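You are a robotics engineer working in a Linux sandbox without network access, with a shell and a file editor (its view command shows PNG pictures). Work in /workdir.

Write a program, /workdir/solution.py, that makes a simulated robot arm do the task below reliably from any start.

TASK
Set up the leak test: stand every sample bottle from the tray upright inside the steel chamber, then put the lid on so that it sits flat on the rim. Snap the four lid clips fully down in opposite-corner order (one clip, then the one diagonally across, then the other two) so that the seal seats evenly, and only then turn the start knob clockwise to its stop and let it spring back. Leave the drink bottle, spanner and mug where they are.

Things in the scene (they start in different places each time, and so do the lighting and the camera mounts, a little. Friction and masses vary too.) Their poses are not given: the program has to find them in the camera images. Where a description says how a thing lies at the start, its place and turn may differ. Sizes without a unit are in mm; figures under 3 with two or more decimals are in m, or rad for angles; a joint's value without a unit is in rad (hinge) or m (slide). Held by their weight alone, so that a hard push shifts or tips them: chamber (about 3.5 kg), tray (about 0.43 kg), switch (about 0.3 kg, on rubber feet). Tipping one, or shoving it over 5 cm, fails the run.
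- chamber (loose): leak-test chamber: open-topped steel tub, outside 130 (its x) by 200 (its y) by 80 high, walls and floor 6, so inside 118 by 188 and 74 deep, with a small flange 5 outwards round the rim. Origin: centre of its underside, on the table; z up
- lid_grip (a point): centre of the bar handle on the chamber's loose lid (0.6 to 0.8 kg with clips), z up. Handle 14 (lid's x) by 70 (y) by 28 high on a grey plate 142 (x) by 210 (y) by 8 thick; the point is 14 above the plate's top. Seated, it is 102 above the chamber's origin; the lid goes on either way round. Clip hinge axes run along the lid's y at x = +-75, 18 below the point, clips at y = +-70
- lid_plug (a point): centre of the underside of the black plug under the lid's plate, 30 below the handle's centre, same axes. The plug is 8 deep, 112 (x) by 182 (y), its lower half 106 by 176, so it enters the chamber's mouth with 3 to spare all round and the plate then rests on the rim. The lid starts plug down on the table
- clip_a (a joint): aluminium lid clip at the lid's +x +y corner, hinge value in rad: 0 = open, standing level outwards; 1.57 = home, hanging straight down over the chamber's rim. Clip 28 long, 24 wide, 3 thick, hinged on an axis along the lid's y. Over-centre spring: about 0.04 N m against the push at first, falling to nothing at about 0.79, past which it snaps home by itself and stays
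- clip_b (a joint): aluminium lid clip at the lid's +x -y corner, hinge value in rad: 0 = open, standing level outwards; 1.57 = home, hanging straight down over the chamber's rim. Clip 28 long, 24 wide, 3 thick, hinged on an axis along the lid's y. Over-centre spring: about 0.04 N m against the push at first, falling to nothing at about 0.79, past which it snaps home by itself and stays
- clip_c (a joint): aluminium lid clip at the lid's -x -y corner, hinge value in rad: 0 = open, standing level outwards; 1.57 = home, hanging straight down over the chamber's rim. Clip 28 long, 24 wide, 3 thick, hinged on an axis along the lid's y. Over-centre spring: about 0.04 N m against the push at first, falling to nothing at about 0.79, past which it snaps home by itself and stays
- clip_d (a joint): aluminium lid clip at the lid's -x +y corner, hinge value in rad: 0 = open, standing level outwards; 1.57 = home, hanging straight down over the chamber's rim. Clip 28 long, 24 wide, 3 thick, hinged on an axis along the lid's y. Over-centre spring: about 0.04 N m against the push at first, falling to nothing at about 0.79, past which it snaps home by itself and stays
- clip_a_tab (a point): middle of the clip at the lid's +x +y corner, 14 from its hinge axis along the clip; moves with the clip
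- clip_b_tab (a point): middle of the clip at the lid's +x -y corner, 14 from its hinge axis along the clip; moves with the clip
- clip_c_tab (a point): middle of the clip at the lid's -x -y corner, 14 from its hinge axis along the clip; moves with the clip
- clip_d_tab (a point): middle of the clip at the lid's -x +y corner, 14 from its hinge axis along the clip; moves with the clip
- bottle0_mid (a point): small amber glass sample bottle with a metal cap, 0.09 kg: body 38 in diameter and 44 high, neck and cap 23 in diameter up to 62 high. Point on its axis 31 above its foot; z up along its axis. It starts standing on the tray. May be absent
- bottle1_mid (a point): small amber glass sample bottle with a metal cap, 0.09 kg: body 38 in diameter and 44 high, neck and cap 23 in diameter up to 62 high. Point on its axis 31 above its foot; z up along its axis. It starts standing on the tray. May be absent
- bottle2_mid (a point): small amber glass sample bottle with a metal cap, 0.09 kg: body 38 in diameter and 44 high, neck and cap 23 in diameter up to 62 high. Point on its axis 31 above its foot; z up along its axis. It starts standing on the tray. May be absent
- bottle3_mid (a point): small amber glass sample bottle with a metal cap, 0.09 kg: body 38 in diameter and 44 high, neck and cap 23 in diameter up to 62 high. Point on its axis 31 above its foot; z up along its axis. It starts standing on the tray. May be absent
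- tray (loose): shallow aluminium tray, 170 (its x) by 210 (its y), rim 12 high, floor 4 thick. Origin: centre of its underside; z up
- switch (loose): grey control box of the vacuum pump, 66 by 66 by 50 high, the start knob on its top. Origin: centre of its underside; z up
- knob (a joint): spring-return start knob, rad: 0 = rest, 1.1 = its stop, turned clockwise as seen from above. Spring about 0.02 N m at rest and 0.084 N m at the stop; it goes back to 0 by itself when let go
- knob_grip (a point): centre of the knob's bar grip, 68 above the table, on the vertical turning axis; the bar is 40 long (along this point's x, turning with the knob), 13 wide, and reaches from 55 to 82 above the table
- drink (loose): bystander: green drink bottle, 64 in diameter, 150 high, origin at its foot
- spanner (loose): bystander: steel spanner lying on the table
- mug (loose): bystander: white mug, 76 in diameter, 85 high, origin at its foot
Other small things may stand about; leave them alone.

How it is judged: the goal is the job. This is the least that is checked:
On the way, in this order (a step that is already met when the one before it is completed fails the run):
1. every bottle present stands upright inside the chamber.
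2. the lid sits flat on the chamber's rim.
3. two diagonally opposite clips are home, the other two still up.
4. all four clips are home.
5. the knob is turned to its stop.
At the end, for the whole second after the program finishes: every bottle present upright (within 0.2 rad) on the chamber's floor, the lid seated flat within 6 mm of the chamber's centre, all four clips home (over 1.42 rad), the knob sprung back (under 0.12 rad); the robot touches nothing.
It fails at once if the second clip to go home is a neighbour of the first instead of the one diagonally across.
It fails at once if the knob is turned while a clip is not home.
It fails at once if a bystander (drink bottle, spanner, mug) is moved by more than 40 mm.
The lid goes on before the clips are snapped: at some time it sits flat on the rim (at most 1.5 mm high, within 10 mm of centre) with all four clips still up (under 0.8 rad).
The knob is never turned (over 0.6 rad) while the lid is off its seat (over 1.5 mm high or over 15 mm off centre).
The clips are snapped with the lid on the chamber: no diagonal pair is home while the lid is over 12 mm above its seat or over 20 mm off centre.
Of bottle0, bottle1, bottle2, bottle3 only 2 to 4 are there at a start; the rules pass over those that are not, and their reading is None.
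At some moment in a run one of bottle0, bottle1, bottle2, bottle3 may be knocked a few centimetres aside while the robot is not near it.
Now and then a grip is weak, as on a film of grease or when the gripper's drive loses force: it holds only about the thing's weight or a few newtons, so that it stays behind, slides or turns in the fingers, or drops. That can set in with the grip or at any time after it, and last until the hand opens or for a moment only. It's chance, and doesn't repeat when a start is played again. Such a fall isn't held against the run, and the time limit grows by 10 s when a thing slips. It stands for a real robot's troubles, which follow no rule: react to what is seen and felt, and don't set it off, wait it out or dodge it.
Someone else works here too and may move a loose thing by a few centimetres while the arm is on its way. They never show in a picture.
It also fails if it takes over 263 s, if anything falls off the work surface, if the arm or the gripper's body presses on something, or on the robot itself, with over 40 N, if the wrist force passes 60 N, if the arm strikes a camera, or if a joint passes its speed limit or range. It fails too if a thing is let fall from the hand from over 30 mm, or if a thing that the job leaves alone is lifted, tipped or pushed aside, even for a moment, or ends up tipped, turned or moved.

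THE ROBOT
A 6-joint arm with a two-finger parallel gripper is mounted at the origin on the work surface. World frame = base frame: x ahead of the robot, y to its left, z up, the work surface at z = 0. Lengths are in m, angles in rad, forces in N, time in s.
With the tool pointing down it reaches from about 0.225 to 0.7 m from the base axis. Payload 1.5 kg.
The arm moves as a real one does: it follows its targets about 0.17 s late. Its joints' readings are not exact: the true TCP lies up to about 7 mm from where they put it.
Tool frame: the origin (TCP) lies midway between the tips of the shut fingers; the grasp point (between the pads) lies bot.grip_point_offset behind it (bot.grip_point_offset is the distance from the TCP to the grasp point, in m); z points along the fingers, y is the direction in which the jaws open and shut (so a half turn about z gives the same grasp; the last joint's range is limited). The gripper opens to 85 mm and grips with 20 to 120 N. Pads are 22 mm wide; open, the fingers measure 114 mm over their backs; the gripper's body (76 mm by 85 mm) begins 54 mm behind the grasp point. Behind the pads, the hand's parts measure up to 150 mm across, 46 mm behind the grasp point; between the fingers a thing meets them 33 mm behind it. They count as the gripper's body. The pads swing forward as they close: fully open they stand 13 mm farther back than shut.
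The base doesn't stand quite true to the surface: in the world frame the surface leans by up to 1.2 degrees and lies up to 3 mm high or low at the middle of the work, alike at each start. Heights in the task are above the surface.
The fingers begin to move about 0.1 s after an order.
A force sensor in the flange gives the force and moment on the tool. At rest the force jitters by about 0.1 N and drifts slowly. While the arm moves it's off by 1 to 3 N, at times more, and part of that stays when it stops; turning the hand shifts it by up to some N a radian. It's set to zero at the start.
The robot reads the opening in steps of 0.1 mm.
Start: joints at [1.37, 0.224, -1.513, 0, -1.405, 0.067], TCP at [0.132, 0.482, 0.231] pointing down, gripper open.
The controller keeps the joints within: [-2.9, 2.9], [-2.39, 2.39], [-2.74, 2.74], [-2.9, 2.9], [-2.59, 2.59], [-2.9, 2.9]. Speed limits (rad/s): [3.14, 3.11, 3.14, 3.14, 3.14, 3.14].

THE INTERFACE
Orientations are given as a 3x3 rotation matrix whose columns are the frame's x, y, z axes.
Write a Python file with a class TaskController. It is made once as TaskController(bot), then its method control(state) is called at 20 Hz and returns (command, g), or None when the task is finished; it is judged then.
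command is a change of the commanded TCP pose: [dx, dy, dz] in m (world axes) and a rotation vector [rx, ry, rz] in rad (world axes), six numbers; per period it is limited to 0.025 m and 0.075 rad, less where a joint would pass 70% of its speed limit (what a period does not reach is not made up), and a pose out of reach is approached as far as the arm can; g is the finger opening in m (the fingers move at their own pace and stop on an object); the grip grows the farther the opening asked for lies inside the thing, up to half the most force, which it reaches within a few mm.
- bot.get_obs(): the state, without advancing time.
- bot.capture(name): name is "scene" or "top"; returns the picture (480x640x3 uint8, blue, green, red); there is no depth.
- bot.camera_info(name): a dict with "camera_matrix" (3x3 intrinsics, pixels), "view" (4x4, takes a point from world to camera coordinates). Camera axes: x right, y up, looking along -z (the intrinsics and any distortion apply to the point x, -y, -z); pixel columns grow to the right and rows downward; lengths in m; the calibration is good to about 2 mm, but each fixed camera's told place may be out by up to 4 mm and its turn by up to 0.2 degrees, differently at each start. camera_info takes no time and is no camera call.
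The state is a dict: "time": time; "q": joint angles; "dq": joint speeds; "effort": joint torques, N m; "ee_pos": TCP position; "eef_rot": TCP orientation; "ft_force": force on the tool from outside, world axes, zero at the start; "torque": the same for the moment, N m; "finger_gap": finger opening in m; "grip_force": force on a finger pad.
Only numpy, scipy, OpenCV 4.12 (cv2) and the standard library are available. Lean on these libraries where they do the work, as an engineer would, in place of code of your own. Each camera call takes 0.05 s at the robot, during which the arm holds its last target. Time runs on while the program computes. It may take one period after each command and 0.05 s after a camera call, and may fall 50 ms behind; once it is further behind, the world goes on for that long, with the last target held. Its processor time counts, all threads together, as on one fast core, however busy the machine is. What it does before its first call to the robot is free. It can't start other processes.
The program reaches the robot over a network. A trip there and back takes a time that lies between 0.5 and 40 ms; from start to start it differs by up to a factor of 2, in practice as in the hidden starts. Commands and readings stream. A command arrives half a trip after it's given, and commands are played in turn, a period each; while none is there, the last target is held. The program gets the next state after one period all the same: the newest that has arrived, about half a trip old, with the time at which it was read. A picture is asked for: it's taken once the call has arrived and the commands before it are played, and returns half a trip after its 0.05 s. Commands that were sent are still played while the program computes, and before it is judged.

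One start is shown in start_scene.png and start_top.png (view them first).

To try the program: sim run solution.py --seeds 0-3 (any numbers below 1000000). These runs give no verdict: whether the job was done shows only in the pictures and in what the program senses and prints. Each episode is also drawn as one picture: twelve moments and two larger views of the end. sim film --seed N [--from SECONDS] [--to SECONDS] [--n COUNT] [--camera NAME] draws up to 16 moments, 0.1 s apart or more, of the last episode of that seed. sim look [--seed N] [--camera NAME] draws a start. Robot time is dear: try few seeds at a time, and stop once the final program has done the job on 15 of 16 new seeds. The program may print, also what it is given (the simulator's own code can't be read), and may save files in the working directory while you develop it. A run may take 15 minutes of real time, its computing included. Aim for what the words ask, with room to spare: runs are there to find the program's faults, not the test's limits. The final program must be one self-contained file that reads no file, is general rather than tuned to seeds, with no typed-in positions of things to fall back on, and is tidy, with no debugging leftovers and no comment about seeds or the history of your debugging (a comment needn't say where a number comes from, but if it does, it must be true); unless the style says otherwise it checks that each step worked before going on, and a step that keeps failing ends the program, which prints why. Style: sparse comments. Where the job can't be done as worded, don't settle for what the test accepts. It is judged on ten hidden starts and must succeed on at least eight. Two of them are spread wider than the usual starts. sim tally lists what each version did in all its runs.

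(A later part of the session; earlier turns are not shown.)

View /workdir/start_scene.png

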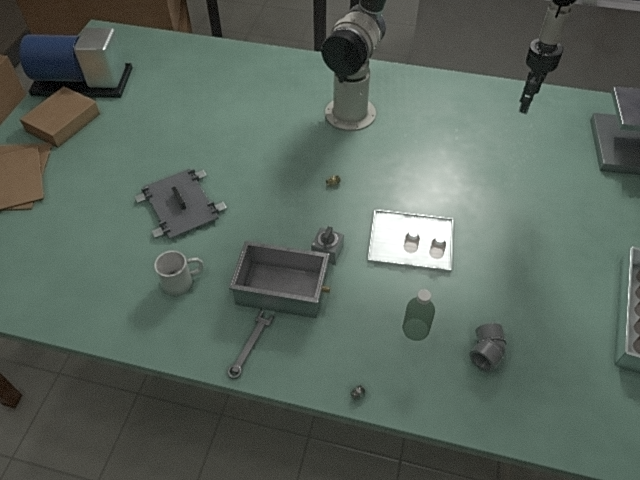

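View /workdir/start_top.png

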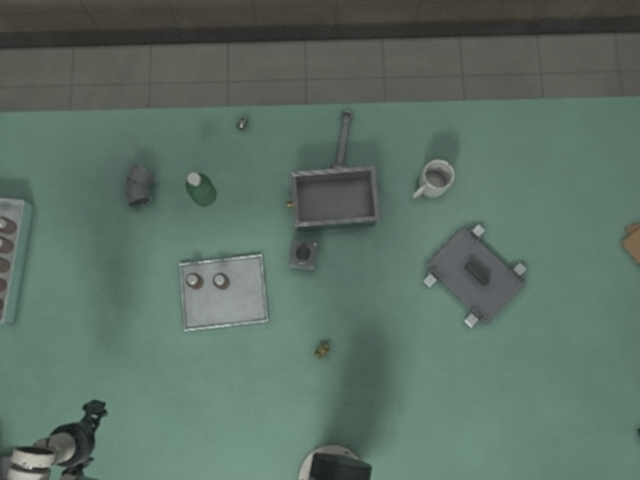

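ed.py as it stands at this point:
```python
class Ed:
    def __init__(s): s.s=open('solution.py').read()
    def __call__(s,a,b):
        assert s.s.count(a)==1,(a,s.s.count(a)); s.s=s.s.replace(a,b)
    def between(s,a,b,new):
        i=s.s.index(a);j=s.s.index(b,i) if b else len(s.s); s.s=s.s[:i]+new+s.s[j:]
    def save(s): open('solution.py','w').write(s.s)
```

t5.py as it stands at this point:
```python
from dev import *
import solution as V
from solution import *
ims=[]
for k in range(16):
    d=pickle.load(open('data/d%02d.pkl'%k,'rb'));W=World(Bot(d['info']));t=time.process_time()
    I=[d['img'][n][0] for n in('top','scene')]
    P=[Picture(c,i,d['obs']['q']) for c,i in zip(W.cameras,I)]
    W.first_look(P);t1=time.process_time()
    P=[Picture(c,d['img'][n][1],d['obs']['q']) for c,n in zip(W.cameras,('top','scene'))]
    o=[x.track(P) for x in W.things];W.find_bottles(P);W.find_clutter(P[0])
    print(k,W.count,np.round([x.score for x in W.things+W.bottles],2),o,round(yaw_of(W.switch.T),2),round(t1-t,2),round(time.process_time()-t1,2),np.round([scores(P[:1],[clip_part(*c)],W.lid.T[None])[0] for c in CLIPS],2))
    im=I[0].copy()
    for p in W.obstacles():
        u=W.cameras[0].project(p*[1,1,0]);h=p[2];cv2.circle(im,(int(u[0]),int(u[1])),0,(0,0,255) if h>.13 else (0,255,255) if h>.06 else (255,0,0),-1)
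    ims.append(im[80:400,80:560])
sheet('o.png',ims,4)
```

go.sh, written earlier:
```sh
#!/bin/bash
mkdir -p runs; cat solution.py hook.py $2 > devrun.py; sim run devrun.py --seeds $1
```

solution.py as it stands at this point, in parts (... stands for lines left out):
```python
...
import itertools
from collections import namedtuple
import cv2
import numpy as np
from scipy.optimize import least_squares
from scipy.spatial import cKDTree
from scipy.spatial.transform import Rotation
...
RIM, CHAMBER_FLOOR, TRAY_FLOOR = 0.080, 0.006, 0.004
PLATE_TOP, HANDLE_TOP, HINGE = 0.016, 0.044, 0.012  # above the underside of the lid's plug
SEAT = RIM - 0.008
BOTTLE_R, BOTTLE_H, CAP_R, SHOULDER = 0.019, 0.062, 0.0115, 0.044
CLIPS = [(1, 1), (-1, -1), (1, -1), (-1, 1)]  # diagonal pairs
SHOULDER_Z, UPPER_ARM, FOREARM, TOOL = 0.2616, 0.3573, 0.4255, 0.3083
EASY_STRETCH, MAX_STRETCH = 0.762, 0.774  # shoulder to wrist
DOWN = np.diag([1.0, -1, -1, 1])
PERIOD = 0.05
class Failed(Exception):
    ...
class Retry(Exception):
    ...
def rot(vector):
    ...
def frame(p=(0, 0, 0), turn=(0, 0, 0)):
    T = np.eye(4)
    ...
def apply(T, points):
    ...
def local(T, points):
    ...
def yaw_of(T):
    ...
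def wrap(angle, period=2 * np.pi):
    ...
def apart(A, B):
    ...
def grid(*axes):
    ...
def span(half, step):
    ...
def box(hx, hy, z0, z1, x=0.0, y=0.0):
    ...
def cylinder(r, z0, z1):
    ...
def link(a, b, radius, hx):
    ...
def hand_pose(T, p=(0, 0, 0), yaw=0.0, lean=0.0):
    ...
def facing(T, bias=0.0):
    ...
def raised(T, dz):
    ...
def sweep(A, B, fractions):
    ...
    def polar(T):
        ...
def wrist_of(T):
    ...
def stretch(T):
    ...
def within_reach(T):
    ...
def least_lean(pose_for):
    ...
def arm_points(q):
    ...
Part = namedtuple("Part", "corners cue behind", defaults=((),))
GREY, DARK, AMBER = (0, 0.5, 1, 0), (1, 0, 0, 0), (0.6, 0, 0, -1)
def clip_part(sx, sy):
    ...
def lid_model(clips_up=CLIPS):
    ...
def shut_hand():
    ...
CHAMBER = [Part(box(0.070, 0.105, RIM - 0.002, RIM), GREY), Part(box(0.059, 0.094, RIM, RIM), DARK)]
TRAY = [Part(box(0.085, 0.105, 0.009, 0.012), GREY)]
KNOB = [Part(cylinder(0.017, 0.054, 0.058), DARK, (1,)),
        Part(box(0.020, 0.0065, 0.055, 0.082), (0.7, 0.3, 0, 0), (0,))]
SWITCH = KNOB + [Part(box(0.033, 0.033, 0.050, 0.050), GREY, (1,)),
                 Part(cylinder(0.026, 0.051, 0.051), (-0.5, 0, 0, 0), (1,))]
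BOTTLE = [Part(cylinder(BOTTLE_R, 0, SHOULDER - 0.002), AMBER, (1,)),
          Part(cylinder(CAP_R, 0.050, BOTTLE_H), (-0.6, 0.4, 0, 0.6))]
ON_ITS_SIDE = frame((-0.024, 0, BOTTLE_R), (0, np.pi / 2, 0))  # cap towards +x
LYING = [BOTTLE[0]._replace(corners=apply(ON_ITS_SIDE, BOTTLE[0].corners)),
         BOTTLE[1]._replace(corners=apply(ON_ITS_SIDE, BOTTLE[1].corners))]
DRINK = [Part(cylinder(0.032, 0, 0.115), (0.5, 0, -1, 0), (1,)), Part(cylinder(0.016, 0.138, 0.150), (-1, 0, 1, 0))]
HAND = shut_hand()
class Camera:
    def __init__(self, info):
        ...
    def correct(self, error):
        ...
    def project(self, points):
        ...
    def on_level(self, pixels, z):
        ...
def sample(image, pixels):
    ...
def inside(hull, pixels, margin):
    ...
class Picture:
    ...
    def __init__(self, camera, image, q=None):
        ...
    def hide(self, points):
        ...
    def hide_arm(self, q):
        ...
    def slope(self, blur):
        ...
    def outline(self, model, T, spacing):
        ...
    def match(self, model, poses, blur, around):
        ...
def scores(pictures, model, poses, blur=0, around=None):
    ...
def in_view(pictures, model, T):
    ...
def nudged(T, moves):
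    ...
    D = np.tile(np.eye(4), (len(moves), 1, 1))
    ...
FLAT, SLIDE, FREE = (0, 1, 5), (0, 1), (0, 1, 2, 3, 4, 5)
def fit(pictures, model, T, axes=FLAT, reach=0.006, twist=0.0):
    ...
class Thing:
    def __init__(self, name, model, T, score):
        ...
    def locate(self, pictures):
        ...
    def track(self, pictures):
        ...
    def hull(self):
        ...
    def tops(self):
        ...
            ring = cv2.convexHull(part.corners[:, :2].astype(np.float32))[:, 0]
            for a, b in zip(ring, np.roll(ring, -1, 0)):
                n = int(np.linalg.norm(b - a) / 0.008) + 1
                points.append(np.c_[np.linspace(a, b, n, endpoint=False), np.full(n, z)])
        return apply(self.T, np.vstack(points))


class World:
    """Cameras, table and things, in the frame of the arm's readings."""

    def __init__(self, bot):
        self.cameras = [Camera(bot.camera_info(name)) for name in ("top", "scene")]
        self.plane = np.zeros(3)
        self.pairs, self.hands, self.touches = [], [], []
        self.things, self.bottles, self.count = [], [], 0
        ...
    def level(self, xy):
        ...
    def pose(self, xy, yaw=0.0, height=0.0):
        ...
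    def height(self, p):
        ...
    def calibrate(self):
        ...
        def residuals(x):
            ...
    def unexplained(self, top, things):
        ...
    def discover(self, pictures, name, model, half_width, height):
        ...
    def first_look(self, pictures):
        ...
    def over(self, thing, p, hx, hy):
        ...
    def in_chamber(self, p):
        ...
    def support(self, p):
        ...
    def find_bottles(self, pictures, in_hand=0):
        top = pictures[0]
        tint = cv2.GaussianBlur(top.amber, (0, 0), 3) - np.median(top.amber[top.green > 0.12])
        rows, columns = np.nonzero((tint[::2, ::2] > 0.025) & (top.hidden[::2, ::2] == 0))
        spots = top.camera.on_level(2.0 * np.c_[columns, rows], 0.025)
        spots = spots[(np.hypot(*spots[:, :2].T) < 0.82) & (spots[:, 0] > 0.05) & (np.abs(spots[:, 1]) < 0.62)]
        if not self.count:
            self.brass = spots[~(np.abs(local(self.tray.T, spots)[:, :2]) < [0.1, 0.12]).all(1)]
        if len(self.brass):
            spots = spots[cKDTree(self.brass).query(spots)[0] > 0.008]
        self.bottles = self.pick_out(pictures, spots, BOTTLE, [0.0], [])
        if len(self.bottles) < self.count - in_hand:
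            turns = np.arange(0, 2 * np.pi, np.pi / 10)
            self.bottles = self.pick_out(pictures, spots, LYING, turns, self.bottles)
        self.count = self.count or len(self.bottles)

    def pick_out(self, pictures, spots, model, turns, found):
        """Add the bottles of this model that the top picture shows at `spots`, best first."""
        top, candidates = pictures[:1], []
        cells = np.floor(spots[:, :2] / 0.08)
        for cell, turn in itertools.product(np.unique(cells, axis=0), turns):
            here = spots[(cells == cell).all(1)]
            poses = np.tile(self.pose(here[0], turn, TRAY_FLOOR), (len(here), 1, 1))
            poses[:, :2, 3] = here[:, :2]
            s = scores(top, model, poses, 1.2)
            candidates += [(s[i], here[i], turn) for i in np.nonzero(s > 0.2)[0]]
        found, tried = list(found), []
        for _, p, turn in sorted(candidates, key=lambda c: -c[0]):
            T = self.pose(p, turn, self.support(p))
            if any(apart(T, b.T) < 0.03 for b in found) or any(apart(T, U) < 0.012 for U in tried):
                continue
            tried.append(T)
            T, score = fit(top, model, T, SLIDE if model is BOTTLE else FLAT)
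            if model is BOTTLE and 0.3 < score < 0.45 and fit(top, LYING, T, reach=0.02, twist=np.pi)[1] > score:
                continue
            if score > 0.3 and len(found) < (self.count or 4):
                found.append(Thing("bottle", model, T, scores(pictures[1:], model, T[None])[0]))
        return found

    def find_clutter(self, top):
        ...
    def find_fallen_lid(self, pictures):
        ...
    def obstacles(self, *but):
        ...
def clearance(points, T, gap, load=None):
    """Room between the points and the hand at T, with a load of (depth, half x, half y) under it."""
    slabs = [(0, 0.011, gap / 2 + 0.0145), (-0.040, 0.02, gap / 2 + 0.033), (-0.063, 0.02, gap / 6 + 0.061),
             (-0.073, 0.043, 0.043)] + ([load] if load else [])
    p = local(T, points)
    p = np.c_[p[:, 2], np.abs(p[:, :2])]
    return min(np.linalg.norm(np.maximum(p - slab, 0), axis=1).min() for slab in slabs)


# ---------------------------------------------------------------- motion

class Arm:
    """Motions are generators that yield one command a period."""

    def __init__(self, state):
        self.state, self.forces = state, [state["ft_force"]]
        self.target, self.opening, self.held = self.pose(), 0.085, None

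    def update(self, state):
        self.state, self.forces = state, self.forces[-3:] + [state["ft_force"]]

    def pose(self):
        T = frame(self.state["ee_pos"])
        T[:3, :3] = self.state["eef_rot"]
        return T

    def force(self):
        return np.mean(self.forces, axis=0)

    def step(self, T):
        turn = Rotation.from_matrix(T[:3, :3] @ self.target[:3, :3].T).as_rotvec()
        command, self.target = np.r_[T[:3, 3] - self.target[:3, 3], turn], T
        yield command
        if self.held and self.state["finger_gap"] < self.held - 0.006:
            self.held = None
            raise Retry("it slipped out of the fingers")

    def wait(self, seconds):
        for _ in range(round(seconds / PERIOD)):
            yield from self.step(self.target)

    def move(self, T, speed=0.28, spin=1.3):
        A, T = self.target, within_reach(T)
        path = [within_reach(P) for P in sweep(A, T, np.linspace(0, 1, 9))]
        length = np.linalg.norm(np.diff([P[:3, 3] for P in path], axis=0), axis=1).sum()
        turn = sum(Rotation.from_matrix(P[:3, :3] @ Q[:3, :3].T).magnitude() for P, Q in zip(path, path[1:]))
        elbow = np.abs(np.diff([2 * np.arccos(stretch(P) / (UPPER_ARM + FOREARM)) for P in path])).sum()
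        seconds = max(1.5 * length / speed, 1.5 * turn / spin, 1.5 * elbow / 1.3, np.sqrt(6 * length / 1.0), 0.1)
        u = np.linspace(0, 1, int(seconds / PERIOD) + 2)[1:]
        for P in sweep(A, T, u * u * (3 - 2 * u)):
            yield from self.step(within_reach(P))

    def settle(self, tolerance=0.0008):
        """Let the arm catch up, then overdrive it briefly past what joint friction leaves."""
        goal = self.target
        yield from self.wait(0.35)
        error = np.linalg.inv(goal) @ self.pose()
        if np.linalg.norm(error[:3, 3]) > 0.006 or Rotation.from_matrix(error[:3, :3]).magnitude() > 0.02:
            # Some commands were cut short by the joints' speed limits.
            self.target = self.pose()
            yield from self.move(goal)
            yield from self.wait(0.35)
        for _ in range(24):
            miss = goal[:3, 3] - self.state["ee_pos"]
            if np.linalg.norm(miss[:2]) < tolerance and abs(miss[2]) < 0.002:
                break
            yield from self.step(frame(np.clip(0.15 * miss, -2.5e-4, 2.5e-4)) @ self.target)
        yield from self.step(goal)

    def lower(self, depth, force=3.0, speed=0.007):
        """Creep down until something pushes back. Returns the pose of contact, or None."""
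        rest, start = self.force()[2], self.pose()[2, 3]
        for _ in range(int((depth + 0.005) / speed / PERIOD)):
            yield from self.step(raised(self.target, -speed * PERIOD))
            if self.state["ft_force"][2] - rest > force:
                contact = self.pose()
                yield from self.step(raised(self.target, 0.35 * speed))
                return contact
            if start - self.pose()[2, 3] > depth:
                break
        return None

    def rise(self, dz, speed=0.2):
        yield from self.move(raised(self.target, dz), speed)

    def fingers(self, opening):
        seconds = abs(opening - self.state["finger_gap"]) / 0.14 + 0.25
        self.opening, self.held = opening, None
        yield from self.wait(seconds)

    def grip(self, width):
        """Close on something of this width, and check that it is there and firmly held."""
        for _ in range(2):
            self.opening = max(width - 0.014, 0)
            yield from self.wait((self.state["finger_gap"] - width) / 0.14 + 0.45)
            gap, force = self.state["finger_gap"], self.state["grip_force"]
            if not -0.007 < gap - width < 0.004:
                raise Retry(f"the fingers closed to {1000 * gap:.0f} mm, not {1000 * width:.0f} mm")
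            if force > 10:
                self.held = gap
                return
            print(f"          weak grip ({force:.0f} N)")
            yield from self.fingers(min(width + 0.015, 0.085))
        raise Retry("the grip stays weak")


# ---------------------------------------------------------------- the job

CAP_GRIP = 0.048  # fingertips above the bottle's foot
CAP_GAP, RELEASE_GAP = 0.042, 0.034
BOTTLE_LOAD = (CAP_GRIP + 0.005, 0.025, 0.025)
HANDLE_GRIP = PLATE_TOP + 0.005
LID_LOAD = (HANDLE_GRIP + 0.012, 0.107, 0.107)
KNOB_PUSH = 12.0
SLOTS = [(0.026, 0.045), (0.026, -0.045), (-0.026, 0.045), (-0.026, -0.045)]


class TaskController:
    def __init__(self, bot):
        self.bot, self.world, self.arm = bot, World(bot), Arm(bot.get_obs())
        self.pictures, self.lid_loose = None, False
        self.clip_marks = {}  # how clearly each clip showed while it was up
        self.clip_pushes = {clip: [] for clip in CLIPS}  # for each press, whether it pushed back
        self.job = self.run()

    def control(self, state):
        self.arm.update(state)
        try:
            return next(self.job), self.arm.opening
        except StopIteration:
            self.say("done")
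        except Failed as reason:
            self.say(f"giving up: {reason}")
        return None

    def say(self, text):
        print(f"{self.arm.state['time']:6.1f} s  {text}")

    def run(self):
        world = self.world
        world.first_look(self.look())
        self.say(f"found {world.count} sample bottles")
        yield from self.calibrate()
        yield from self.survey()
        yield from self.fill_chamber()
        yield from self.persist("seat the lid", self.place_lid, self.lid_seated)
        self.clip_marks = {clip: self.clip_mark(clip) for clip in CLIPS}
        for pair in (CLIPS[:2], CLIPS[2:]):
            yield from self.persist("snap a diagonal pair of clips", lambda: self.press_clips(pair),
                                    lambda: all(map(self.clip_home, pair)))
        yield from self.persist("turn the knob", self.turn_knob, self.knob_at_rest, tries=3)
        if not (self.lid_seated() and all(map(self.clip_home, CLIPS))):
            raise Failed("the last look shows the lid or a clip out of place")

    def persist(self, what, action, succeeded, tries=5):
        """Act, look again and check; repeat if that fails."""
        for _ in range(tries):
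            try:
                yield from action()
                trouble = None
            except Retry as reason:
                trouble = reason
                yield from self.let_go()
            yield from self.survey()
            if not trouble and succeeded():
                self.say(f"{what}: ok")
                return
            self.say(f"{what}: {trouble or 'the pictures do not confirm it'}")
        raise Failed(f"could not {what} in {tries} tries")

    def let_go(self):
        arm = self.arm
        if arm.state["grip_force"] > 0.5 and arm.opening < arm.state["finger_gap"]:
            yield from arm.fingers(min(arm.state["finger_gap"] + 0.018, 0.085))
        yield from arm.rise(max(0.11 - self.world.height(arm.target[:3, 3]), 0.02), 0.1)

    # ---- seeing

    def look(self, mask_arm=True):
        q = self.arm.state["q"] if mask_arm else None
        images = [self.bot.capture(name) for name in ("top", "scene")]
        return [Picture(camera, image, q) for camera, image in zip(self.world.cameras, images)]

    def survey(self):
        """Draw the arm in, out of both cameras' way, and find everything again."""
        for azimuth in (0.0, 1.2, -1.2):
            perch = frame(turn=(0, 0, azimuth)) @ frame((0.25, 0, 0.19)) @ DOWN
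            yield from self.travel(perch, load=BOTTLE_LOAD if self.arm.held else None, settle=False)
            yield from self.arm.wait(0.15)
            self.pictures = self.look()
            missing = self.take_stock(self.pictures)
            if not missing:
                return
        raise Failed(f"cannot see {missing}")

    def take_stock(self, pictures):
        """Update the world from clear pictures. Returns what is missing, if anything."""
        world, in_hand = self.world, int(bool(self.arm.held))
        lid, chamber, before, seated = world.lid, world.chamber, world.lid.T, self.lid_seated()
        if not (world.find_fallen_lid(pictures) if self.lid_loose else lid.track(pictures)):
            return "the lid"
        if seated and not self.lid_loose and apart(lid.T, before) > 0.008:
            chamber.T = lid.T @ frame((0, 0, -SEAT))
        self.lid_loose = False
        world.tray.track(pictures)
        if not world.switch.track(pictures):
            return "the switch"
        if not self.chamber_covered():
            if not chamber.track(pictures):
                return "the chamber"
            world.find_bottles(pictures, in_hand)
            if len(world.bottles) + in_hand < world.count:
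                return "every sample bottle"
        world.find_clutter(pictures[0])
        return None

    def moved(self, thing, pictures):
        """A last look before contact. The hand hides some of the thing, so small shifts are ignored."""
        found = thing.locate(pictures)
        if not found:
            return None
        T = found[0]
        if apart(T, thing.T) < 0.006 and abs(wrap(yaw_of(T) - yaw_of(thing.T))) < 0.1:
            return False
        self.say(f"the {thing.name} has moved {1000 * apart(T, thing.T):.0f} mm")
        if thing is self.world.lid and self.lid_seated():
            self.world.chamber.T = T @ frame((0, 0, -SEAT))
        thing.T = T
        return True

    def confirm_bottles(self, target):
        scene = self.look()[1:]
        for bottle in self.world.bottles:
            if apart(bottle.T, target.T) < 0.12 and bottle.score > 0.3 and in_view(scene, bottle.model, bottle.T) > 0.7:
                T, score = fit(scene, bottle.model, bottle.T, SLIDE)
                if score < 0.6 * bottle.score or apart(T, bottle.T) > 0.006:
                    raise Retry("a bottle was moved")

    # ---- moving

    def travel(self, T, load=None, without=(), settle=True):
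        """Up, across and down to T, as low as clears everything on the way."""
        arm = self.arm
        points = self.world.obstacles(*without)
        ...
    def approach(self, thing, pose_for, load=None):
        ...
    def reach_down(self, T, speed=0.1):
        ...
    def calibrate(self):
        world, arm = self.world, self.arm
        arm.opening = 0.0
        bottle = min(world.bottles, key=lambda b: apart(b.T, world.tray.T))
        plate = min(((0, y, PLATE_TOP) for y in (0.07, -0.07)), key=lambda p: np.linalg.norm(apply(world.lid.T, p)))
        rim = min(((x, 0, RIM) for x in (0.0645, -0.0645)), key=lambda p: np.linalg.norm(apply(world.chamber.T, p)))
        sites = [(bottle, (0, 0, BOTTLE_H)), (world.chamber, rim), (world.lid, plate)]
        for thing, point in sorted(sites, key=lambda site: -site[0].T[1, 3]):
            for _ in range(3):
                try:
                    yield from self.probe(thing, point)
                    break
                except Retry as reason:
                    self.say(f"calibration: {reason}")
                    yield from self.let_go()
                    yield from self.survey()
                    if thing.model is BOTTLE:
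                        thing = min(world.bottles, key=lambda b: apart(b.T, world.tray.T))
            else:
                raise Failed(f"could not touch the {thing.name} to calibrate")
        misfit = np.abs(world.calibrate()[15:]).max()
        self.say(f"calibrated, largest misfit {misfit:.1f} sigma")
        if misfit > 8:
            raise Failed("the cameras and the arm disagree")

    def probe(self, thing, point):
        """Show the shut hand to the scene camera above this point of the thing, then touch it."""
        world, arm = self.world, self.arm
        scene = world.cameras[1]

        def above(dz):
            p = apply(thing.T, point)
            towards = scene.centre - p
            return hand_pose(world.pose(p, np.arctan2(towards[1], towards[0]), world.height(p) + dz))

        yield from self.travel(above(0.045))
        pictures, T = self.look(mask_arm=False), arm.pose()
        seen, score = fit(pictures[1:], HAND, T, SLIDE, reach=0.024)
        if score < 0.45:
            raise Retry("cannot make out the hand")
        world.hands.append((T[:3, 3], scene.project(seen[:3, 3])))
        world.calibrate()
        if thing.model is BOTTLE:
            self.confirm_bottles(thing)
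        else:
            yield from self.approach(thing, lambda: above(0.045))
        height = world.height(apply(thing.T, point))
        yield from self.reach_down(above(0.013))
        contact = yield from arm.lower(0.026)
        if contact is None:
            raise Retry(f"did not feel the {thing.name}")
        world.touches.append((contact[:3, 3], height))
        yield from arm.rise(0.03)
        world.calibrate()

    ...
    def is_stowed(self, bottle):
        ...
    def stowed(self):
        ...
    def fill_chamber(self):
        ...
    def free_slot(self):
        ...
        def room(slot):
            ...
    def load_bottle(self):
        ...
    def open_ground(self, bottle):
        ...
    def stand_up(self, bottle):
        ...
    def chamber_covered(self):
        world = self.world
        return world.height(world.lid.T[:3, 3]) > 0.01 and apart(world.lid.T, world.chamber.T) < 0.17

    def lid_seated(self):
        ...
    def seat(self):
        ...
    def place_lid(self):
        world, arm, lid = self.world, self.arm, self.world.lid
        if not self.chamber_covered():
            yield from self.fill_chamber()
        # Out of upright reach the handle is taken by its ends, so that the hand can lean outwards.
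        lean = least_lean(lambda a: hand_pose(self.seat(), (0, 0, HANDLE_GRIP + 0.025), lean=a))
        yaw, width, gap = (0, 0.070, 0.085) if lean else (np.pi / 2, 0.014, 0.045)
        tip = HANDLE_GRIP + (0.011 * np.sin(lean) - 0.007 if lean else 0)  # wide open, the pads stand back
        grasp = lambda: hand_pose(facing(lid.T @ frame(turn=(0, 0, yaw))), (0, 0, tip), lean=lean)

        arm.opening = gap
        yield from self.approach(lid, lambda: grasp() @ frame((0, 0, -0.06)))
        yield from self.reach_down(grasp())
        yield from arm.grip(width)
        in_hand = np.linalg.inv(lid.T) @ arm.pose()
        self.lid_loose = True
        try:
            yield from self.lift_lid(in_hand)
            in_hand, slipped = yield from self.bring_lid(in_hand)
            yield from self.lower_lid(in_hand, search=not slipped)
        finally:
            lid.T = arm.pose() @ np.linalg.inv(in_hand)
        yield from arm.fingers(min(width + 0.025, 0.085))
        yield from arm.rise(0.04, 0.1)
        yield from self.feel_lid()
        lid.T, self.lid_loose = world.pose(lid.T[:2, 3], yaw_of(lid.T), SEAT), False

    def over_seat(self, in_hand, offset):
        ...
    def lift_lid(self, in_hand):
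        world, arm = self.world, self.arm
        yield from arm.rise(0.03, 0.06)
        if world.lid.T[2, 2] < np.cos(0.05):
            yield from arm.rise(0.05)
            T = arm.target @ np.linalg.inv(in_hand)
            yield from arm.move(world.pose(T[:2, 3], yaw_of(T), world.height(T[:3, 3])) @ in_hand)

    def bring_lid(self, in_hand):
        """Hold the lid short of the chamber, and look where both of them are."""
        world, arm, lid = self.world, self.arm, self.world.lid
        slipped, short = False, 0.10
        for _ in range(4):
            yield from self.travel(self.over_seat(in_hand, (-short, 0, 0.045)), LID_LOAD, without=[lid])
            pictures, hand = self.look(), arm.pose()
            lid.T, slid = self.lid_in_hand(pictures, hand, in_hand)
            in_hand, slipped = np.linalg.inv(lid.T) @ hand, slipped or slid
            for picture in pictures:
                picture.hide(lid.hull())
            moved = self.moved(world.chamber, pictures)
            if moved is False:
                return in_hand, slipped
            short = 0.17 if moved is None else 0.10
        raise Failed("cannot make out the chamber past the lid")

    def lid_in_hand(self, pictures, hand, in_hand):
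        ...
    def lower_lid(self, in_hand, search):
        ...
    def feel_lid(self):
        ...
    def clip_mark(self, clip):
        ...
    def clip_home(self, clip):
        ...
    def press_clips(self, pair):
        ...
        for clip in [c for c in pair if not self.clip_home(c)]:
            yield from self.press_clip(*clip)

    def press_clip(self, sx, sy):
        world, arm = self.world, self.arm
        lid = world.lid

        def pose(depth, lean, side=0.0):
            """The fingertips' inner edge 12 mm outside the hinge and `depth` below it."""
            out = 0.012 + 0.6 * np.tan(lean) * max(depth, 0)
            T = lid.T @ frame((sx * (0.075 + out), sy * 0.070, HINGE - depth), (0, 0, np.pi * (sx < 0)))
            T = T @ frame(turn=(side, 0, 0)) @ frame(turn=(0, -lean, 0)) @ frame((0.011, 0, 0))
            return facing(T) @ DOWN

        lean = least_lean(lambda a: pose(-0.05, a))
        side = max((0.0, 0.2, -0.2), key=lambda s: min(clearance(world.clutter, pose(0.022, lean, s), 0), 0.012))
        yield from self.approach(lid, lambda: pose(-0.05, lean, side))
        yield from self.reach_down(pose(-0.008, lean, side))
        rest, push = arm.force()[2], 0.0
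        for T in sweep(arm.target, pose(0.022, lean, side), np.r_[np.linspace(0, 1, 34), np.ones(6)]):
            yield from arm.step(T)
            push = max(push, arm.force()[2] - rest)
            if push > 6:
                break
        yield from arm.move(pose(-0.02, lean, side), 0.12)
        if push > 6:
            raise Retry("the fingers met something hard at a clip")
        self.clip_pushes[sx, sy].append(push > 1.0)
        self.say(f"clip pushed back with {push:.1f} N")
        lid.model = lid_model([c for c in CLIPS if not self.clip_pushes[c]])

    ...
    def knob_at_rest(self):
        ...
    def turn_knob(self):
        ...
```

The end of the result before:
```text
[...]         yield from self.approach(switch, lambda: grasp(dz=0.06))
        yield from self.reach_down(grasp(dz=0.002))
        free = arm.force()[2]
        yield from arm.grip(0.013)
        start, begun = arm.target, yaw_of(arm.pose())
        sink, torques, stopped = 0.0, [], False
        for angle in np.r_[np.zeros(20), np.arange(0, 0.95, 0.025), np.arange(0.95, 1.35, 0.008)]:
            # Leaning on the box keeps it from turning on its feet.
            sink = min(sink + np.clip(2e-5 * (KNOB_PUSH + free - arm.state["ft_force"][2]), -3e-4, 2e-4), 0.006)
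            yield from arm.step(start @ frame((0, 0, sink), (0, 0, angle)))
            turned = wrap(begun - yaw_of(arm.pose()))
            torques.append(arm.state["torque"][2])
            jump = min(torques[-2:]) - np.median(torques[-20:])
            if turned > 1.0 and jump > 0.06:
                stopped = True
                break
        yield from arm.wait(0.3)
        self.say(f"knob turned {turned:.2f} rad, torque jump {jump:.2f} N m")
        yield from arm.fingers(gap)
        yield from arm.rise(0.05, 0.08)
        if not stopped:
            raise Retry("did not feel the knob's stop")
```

```bash
cd /workdir; python3 - <<'E'
from ed import Ed
r=Ed()
# bottles: recount on the tray, remember how the scene camera saw each one
r("self.pick_out(pictures, spots, BOTTLE, [0.0], [])","self.pick_out(pictures, spots, BOTTLE, [0.0], [], wanted)")
r("        if len(self.bottles) < self.count - in_hand:","        if len(self.bottles) < wanted:")
r("turns, self.bottles)","turns, self.bottles, wanted)")
r("""        top = pictures[0]
        tint =""","""        top, wanted = pictures[0], self.count - in_hand
        tint =""")
r("self.count = self.count or len(self.bottles)","self.count = max(self.count, len(self.bottles) + in_hand)")
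r("model, turns, found):","model, turns, found, wanted):")
r("""            if score > 0.3 and len(found) < (self.count or 4):
                found.append(Thing("bottle", model, T, scores(pictures[1:], model, T[None])[0]))
""","""            on_tray = model is BOTTLE and self.support(p) == TRAY_FLOOR
            if score > 0.3 and len(found) < (4 if on_tray else wanted):
                found.append(Bottle(model, T, pictures[1]))
""")
r('''class World:
''','''class Bottle(Thing):
    """Placed by the top camera; the scene camera, which sees under the hand, tells if it has stayed."""

    def __init__(self, model, T, scene):
        super().__init__("bottle", model, T, 0.0)
        self.pixel, self.score = self.sighting(scene)

    def sighting(self, scene):
        T, score = fit([scene], self.model, self.T, SLIDE)
        return scene.camera.project(T[:3, 3]), score

    def disturbed(self, scene):
        if self.score < 0.25 or in_view([scene], self.model, self.T) < 0.7:
            return False
        pixel, score = self.sighting(scene)
        return score < 0.6 * self.score or np.linalg.norm(pixel - self.pixel) > 2.5


class World:
''')
r.between("    def confirm_bottles(","    # ---- moving",'''    def confirm_bottles(self, target):
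        scene = self.look()[1]
        for bottle in self.world.bottles:
            checked = any(apart(bottle.T, T) < 0.003 for T in self.doubted)
            if apart(bottle.T, target.T) < 0.12 and not checked and bottle.disturbed(scene):
                self.doubted.append(bottle.T)
                raise Retry("a bottle seems to have moved")

''')
r("        self.clip_marks = {}  #","        self.doubted = []  # a bottle found again at one of these places was a false alarm\n        self.clip_marks = {}  #")
r("""        if not world.switch.track(pictures):
""","""        if not world.switch.track(pictures) and self.lid_seated():
""")
r("""        if score < 0.45:
            raise Retry("cannot make out the hand")
        world.hands.append((T[:3, 3], scene.project(seen[:3, 3])))
        world.calibrate()
""","""        if score > 0.45:
            world.hands.append((T[:3, 3], scene.project(seen[:3, 3])))
            world.calibrate()
""")
r("""        if misfit > 8:
""","""        if len(world.hands) < 2:
            raise Failed("cannot make out the hand in the scene camera")
        if misfit > 8:
""")
r("""        if not self.chamber_covered():
            yield from self.fill_chamber()
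""","""        covered = self.chamber_covered()
        if not covered:
            yield from self.fill_chamber()
""")
r("self.bring_lid(in_hand)\n","self.bring_lid(in_hand, covered)\n")
r("def bring_lid(self, in_hand):","def bring_lid(self, in_hand, uncover):")
r("""        slipped, short = False, 0.10
        for _ in range(4):
            yield from self.travel(self.over_seat(in_hand, (-short, 0, 0.045)), LID_LOAD, without=[lid])
""","""        slipped = False
        for _ in range(4):
            short = 0.17 if uncover else 0.10
            yield from self.travel(self.over_seat(in_hand, (-short, 0, 0.045)), LID_LOAD, without=[lid])
""")
r("""            moved = self.moved(world.chamber, pictures)
            if moved is False:
                return in_hand, slipped
            short = 0.17 if moved is None else 0.10
""","""            if uncover:
                uncover = not world.chamber.track(pictures)
            elif self.moved(world.chamber, pictures) is False:
                return in_hand, slipped
            else:
                uncover = True
""")
r("""yaw_of(lid.T), SEAT), False
""","""yaw_of(lid.T), SEAT), False
        world.chamber.T = lid.T @ frame((0, 0, -SEAT))
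""")
r("apart(lid.T, before) > 0.008:","apart(lid.T, before) > 0.005:")
r("def pose(depth, lean, side=0.0):","def pose(depth, lean, side=0.0, along=0.0):")
r("sy * 0.070, HINGE - depth)","sy * 0.070 + along, HINGE - depth)")
r("""        side = max((0.0, 0.2, -0.2), key=lambda s: min(clearance(world.clutter, pose(0.022, lean, s), 0), 0.012))
""","""        near = np.vstack([world.clutter, world.switch.tops()])
        dodge = max(grid((0, 0.2, -0.2), (0, 0.008, -0.008)),
                    key=lambda d: min(clearance(near, pose(0.022, lean, *d), 0), 0.008))
""")
r.s=r.s.replace("lean, side))","lean, *dodge))").replace("lean, side),","lean, *dodge),")
r("""            print(f"          weak grip ({force:.0f} N)")""","""            self.say(f"weak grip ({force:.0f} N), gripping again")""")
r("""    def say(self, text):
        print(f"{self.arm.state['time']:6.1f} s  {text}")

""","")
r("""    def pose(self):
        T = frame(self.state""","""    def say(self, text):
        print(f"{self.state['time']:6.1f} s  {text}")

    def pose(self):
        T = frame(self.state""")
r("        self.pictures, self.lid_loose = None, False\n","        self.say, self.pictures, self.lid_loose = self.arm.say, None, False\n")
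r("np.sqrt(6 * length / 1.0)","np.sqrt(6 * length)")
r("""        world, arm = self.world, self.arm
        arm.opening = 0.0
        bottle = min""","""        world = self.world
        self.arm.opening = 0.0
        bottle = min""")
r.save()
E
python3 -m pyflakes solution.py 2>&1 | head; python3 t5.py | cut -c1-60; ./go.sh 4; ./go.sh 6-8 
```

```text
0 4 [0.76 0.6  0.68 0.52 0.57 0.56 0.52 0.47] [True, True, T
1 4 [0.61 0.57 0.61 0.5  0.67 0.56 0.56 0.68] [True, True, T
2 4 [0.74 0.67 0.66 0.57 0.6  0.59 0.58 0.57] [True, True, T
3 3 [0.7  0.6  0.72 0.54 0.51 0.53 0.56] [True, True, True, 
4 3 [0.74 0.61 0.69 0.54 0.5  0.67 0.63] [True, True, True, 
5 2 [0.64 0.57 0.68 0.47 0.47 0.52] [True, True, True, True]
6 4 [0.74 0.57 0.66 0.53 0.54 0.57 0.55 0.56] [True, True, T
7 3 [0.71 0.6  0.68 0.51 0.56 0.64 0.56] [True, True, True, 
8 4 [0.76 0.63 0.65 0.57 0.53 0.53 0.58 0.53] [True, True, T
9 4 [0.66 0.6  0.67 0.54 0.64 0.61 0.52 0.53] [True, True, T
10 3 [0.69 0.61 0.7  0.5  0.53 0.46 0.47] [True, True, True,
11 2 [0.7  0.59 0.67 0.55 0.62 0.61] [True, True, True, True
12 4 [0.66 0.54 0.67 0.48 0.52 0.61 0.6  0.48] [True, True, 
13 2 [0.72 0.58 0.66 0.5  0.55 0.56] [True, True, True, True
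14 4 [0.66 0.53 0.6  0.45 0.41 0.58 0.56 0.35] [True, True, 
15 4 [0.67 0.61 0.62 0.55 0.45 0.62 0.45 0.59] [True, True, 
seed 4: ran (139.79 s, 2.15 s of it while the program computed)
  peaks (forces smoothed over 0.04 s; joint_speed as a share of its limit): {'wrist_N': 21.88, 'joint_speed': 0.42}
  printed:
    /workdir/runs/r011.pkl
       0.0 s  found 3 sample bottles
      18.9 s  calibrated, largest misfit 1.9 sigma
      37.5 s  load a bottle: ok
      56.5 s  load a bottle: ok
      75.4 s  load a bottle: ok
      89.3 s  the lid rests +0.2 mm from its seat
      95.6 s  lid handle +0.0 mm from its seated height
      97.6 s  seat the lid: ok
     104.1 s  clip pushed back with 2.2 N
     110.0 s  clip pushed back with 2.6 N
     111.9 s  snap a diagonal pair of clips: ok
     118.4 s  clip pushed back with 2.0 N
     124.3 s  clip pushed back with 3.4 N
     126.3 s  snap a diagonal pair of clips: ok
     135.1 s  knob turned 1.13 rad, torque jump 0.11 N m
     138.0 s  turn the knob: ok
     138.0 s  done
seed 4 drawn, picture: /workdir/pics/film_31_4.png
1 run
seed 6: ran (146.35 s, 5.33 s of it while the program computed)
  peaks (forces smoothed over 0.04 s; joint_speed as a share of its limit): {'wrist_N': 21.43, 'joint_speed': 0.43}; upsets: ['bottle1 knocked at 19.1 s']
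  printed:
    /workdir/runs/r012.pkl
       0.0 s  found 3 sample bottles
      19.0 s  calibrated, largest misfit 2.1 sigma
      34.8 s  load a bottle: ok
      53.6 s  load a bottle: ok
      70.6 s  load a bottle: ok
      78.6 s  seat the lid: it slipped out of the fingers
      96.9 s  the lid rests +0.0 mm from its seat
     103.2 s  lid handle -0.0 mm from its seated height
     104.9 s  seat the lid: ok
     110.6 s  clip pushed back with 2.7 N
     116.6 s  clip pushed back with 2.3 N
     119.0 s  snap a diagonal pair of clips: ok
     124.7 s  clip pushed back with 3.3 N
     130.6 s  clip pushed back with 2.7 N
     133.1 s  snap a diagonal pair of clips: ok
     141.6 s  knob turned 1.10 rad, torque jump 0.10 N m
     144.5 s  turn the knob: ok
     144.5 s  done
seed 7: ran (154.94 s, 2.57 s of it while the program computed)
  peaks (forces smoothed over 0.04 s; joint_speed as a share of its limit): {'wrist_N': 19.73, 'joint_speed': 0.43}; upsets: ['bottle1 knocked at 29.2 s']
  printed:
    /workdir/runs/r014.pkl
       0.0 s  found 4 sample bottles
      19.7 s  calibrated, largest misfit 1.8 sigma
      36.4 s  load a bottle: ok
      54.6 s  load a bottle: ok
      72.8 s  load a bottle: ok
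      90.1 s  load a bottle: ok
     105.0 s  the lid rests +0.0 mm from its seat
     111.5 s  lid handle -0.0 mm from its seated height
     113.2 s  seat the lid: ok
     119.6 s  clip pushed back with 2.7 N
     125.5 s  clip pushed back with 2.3 N
     127.3 s  snap a diagonal pair of clips: ok
     133.7 s  clip pushed back with 2.7 N
     139.6 s  clip pushed back with 2.5 N
     141.4 s  snap a diagonal pair of clips: ok
     150.3 s  knob turned 1.13 rad, torque jump 0.06 N m
     153.2 s  turn the knob: ok
     153.2 s  done
seed 8: ran (157.52 s, 2.54 s of it while the program computed)
  peaks (forces smoothed over 0.04 s; joint_speed as a share of its limit): {'wrist_N': 19.12, 'joint_speed': 0.5}; upsets: ['chamber was moved 16 mm at 8.0 s', 'bottle3 knocked at 15.1 s']
  printed:
    /workdir/runs/r013.pkl
       0.0 s  found 4 sample bottles
       9.6 s  the chamber has moved 16 mm
      20.8 s  calibrated, largest misfit 1.7 sigma
      37.6 s  load a bottle: ok
      56.1 s  load a bottle: ok
      74.1 s  load a bottle: ok
      92.5 s  load a bottle: ok
     107.8 s  the lid rests +0.2 mm from its seat
     114.1 s  lid handle +0.2 mm from its seated height
     115.8 s  seat the lid: ok
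     121.6 s  clip pushed back with 2.1 N
     127.6 s  clip pushed back with 2.1 N
     129.8 s  snap a diagonal pair of clips: ok
     135.4 s  clip pushed back with 2.6 N
     141.4 s  clip pushed back with 1.8 N
     143.9 s  snap a diagonal pair of clips: ok
     152.3 s  knob turned 1.10 rad, torque jump 0.14 N m
     155.8 s  turn the knob: ok
     155.8 s  done
seed 6 drawn, picture: /workdir/pics/film_34_6.png
seed 7 drawn, picture: /workdir/pics/film_34_7.png
seed 8 drawn, picture: /workdir/pics/film_34_8.png
3 run
```

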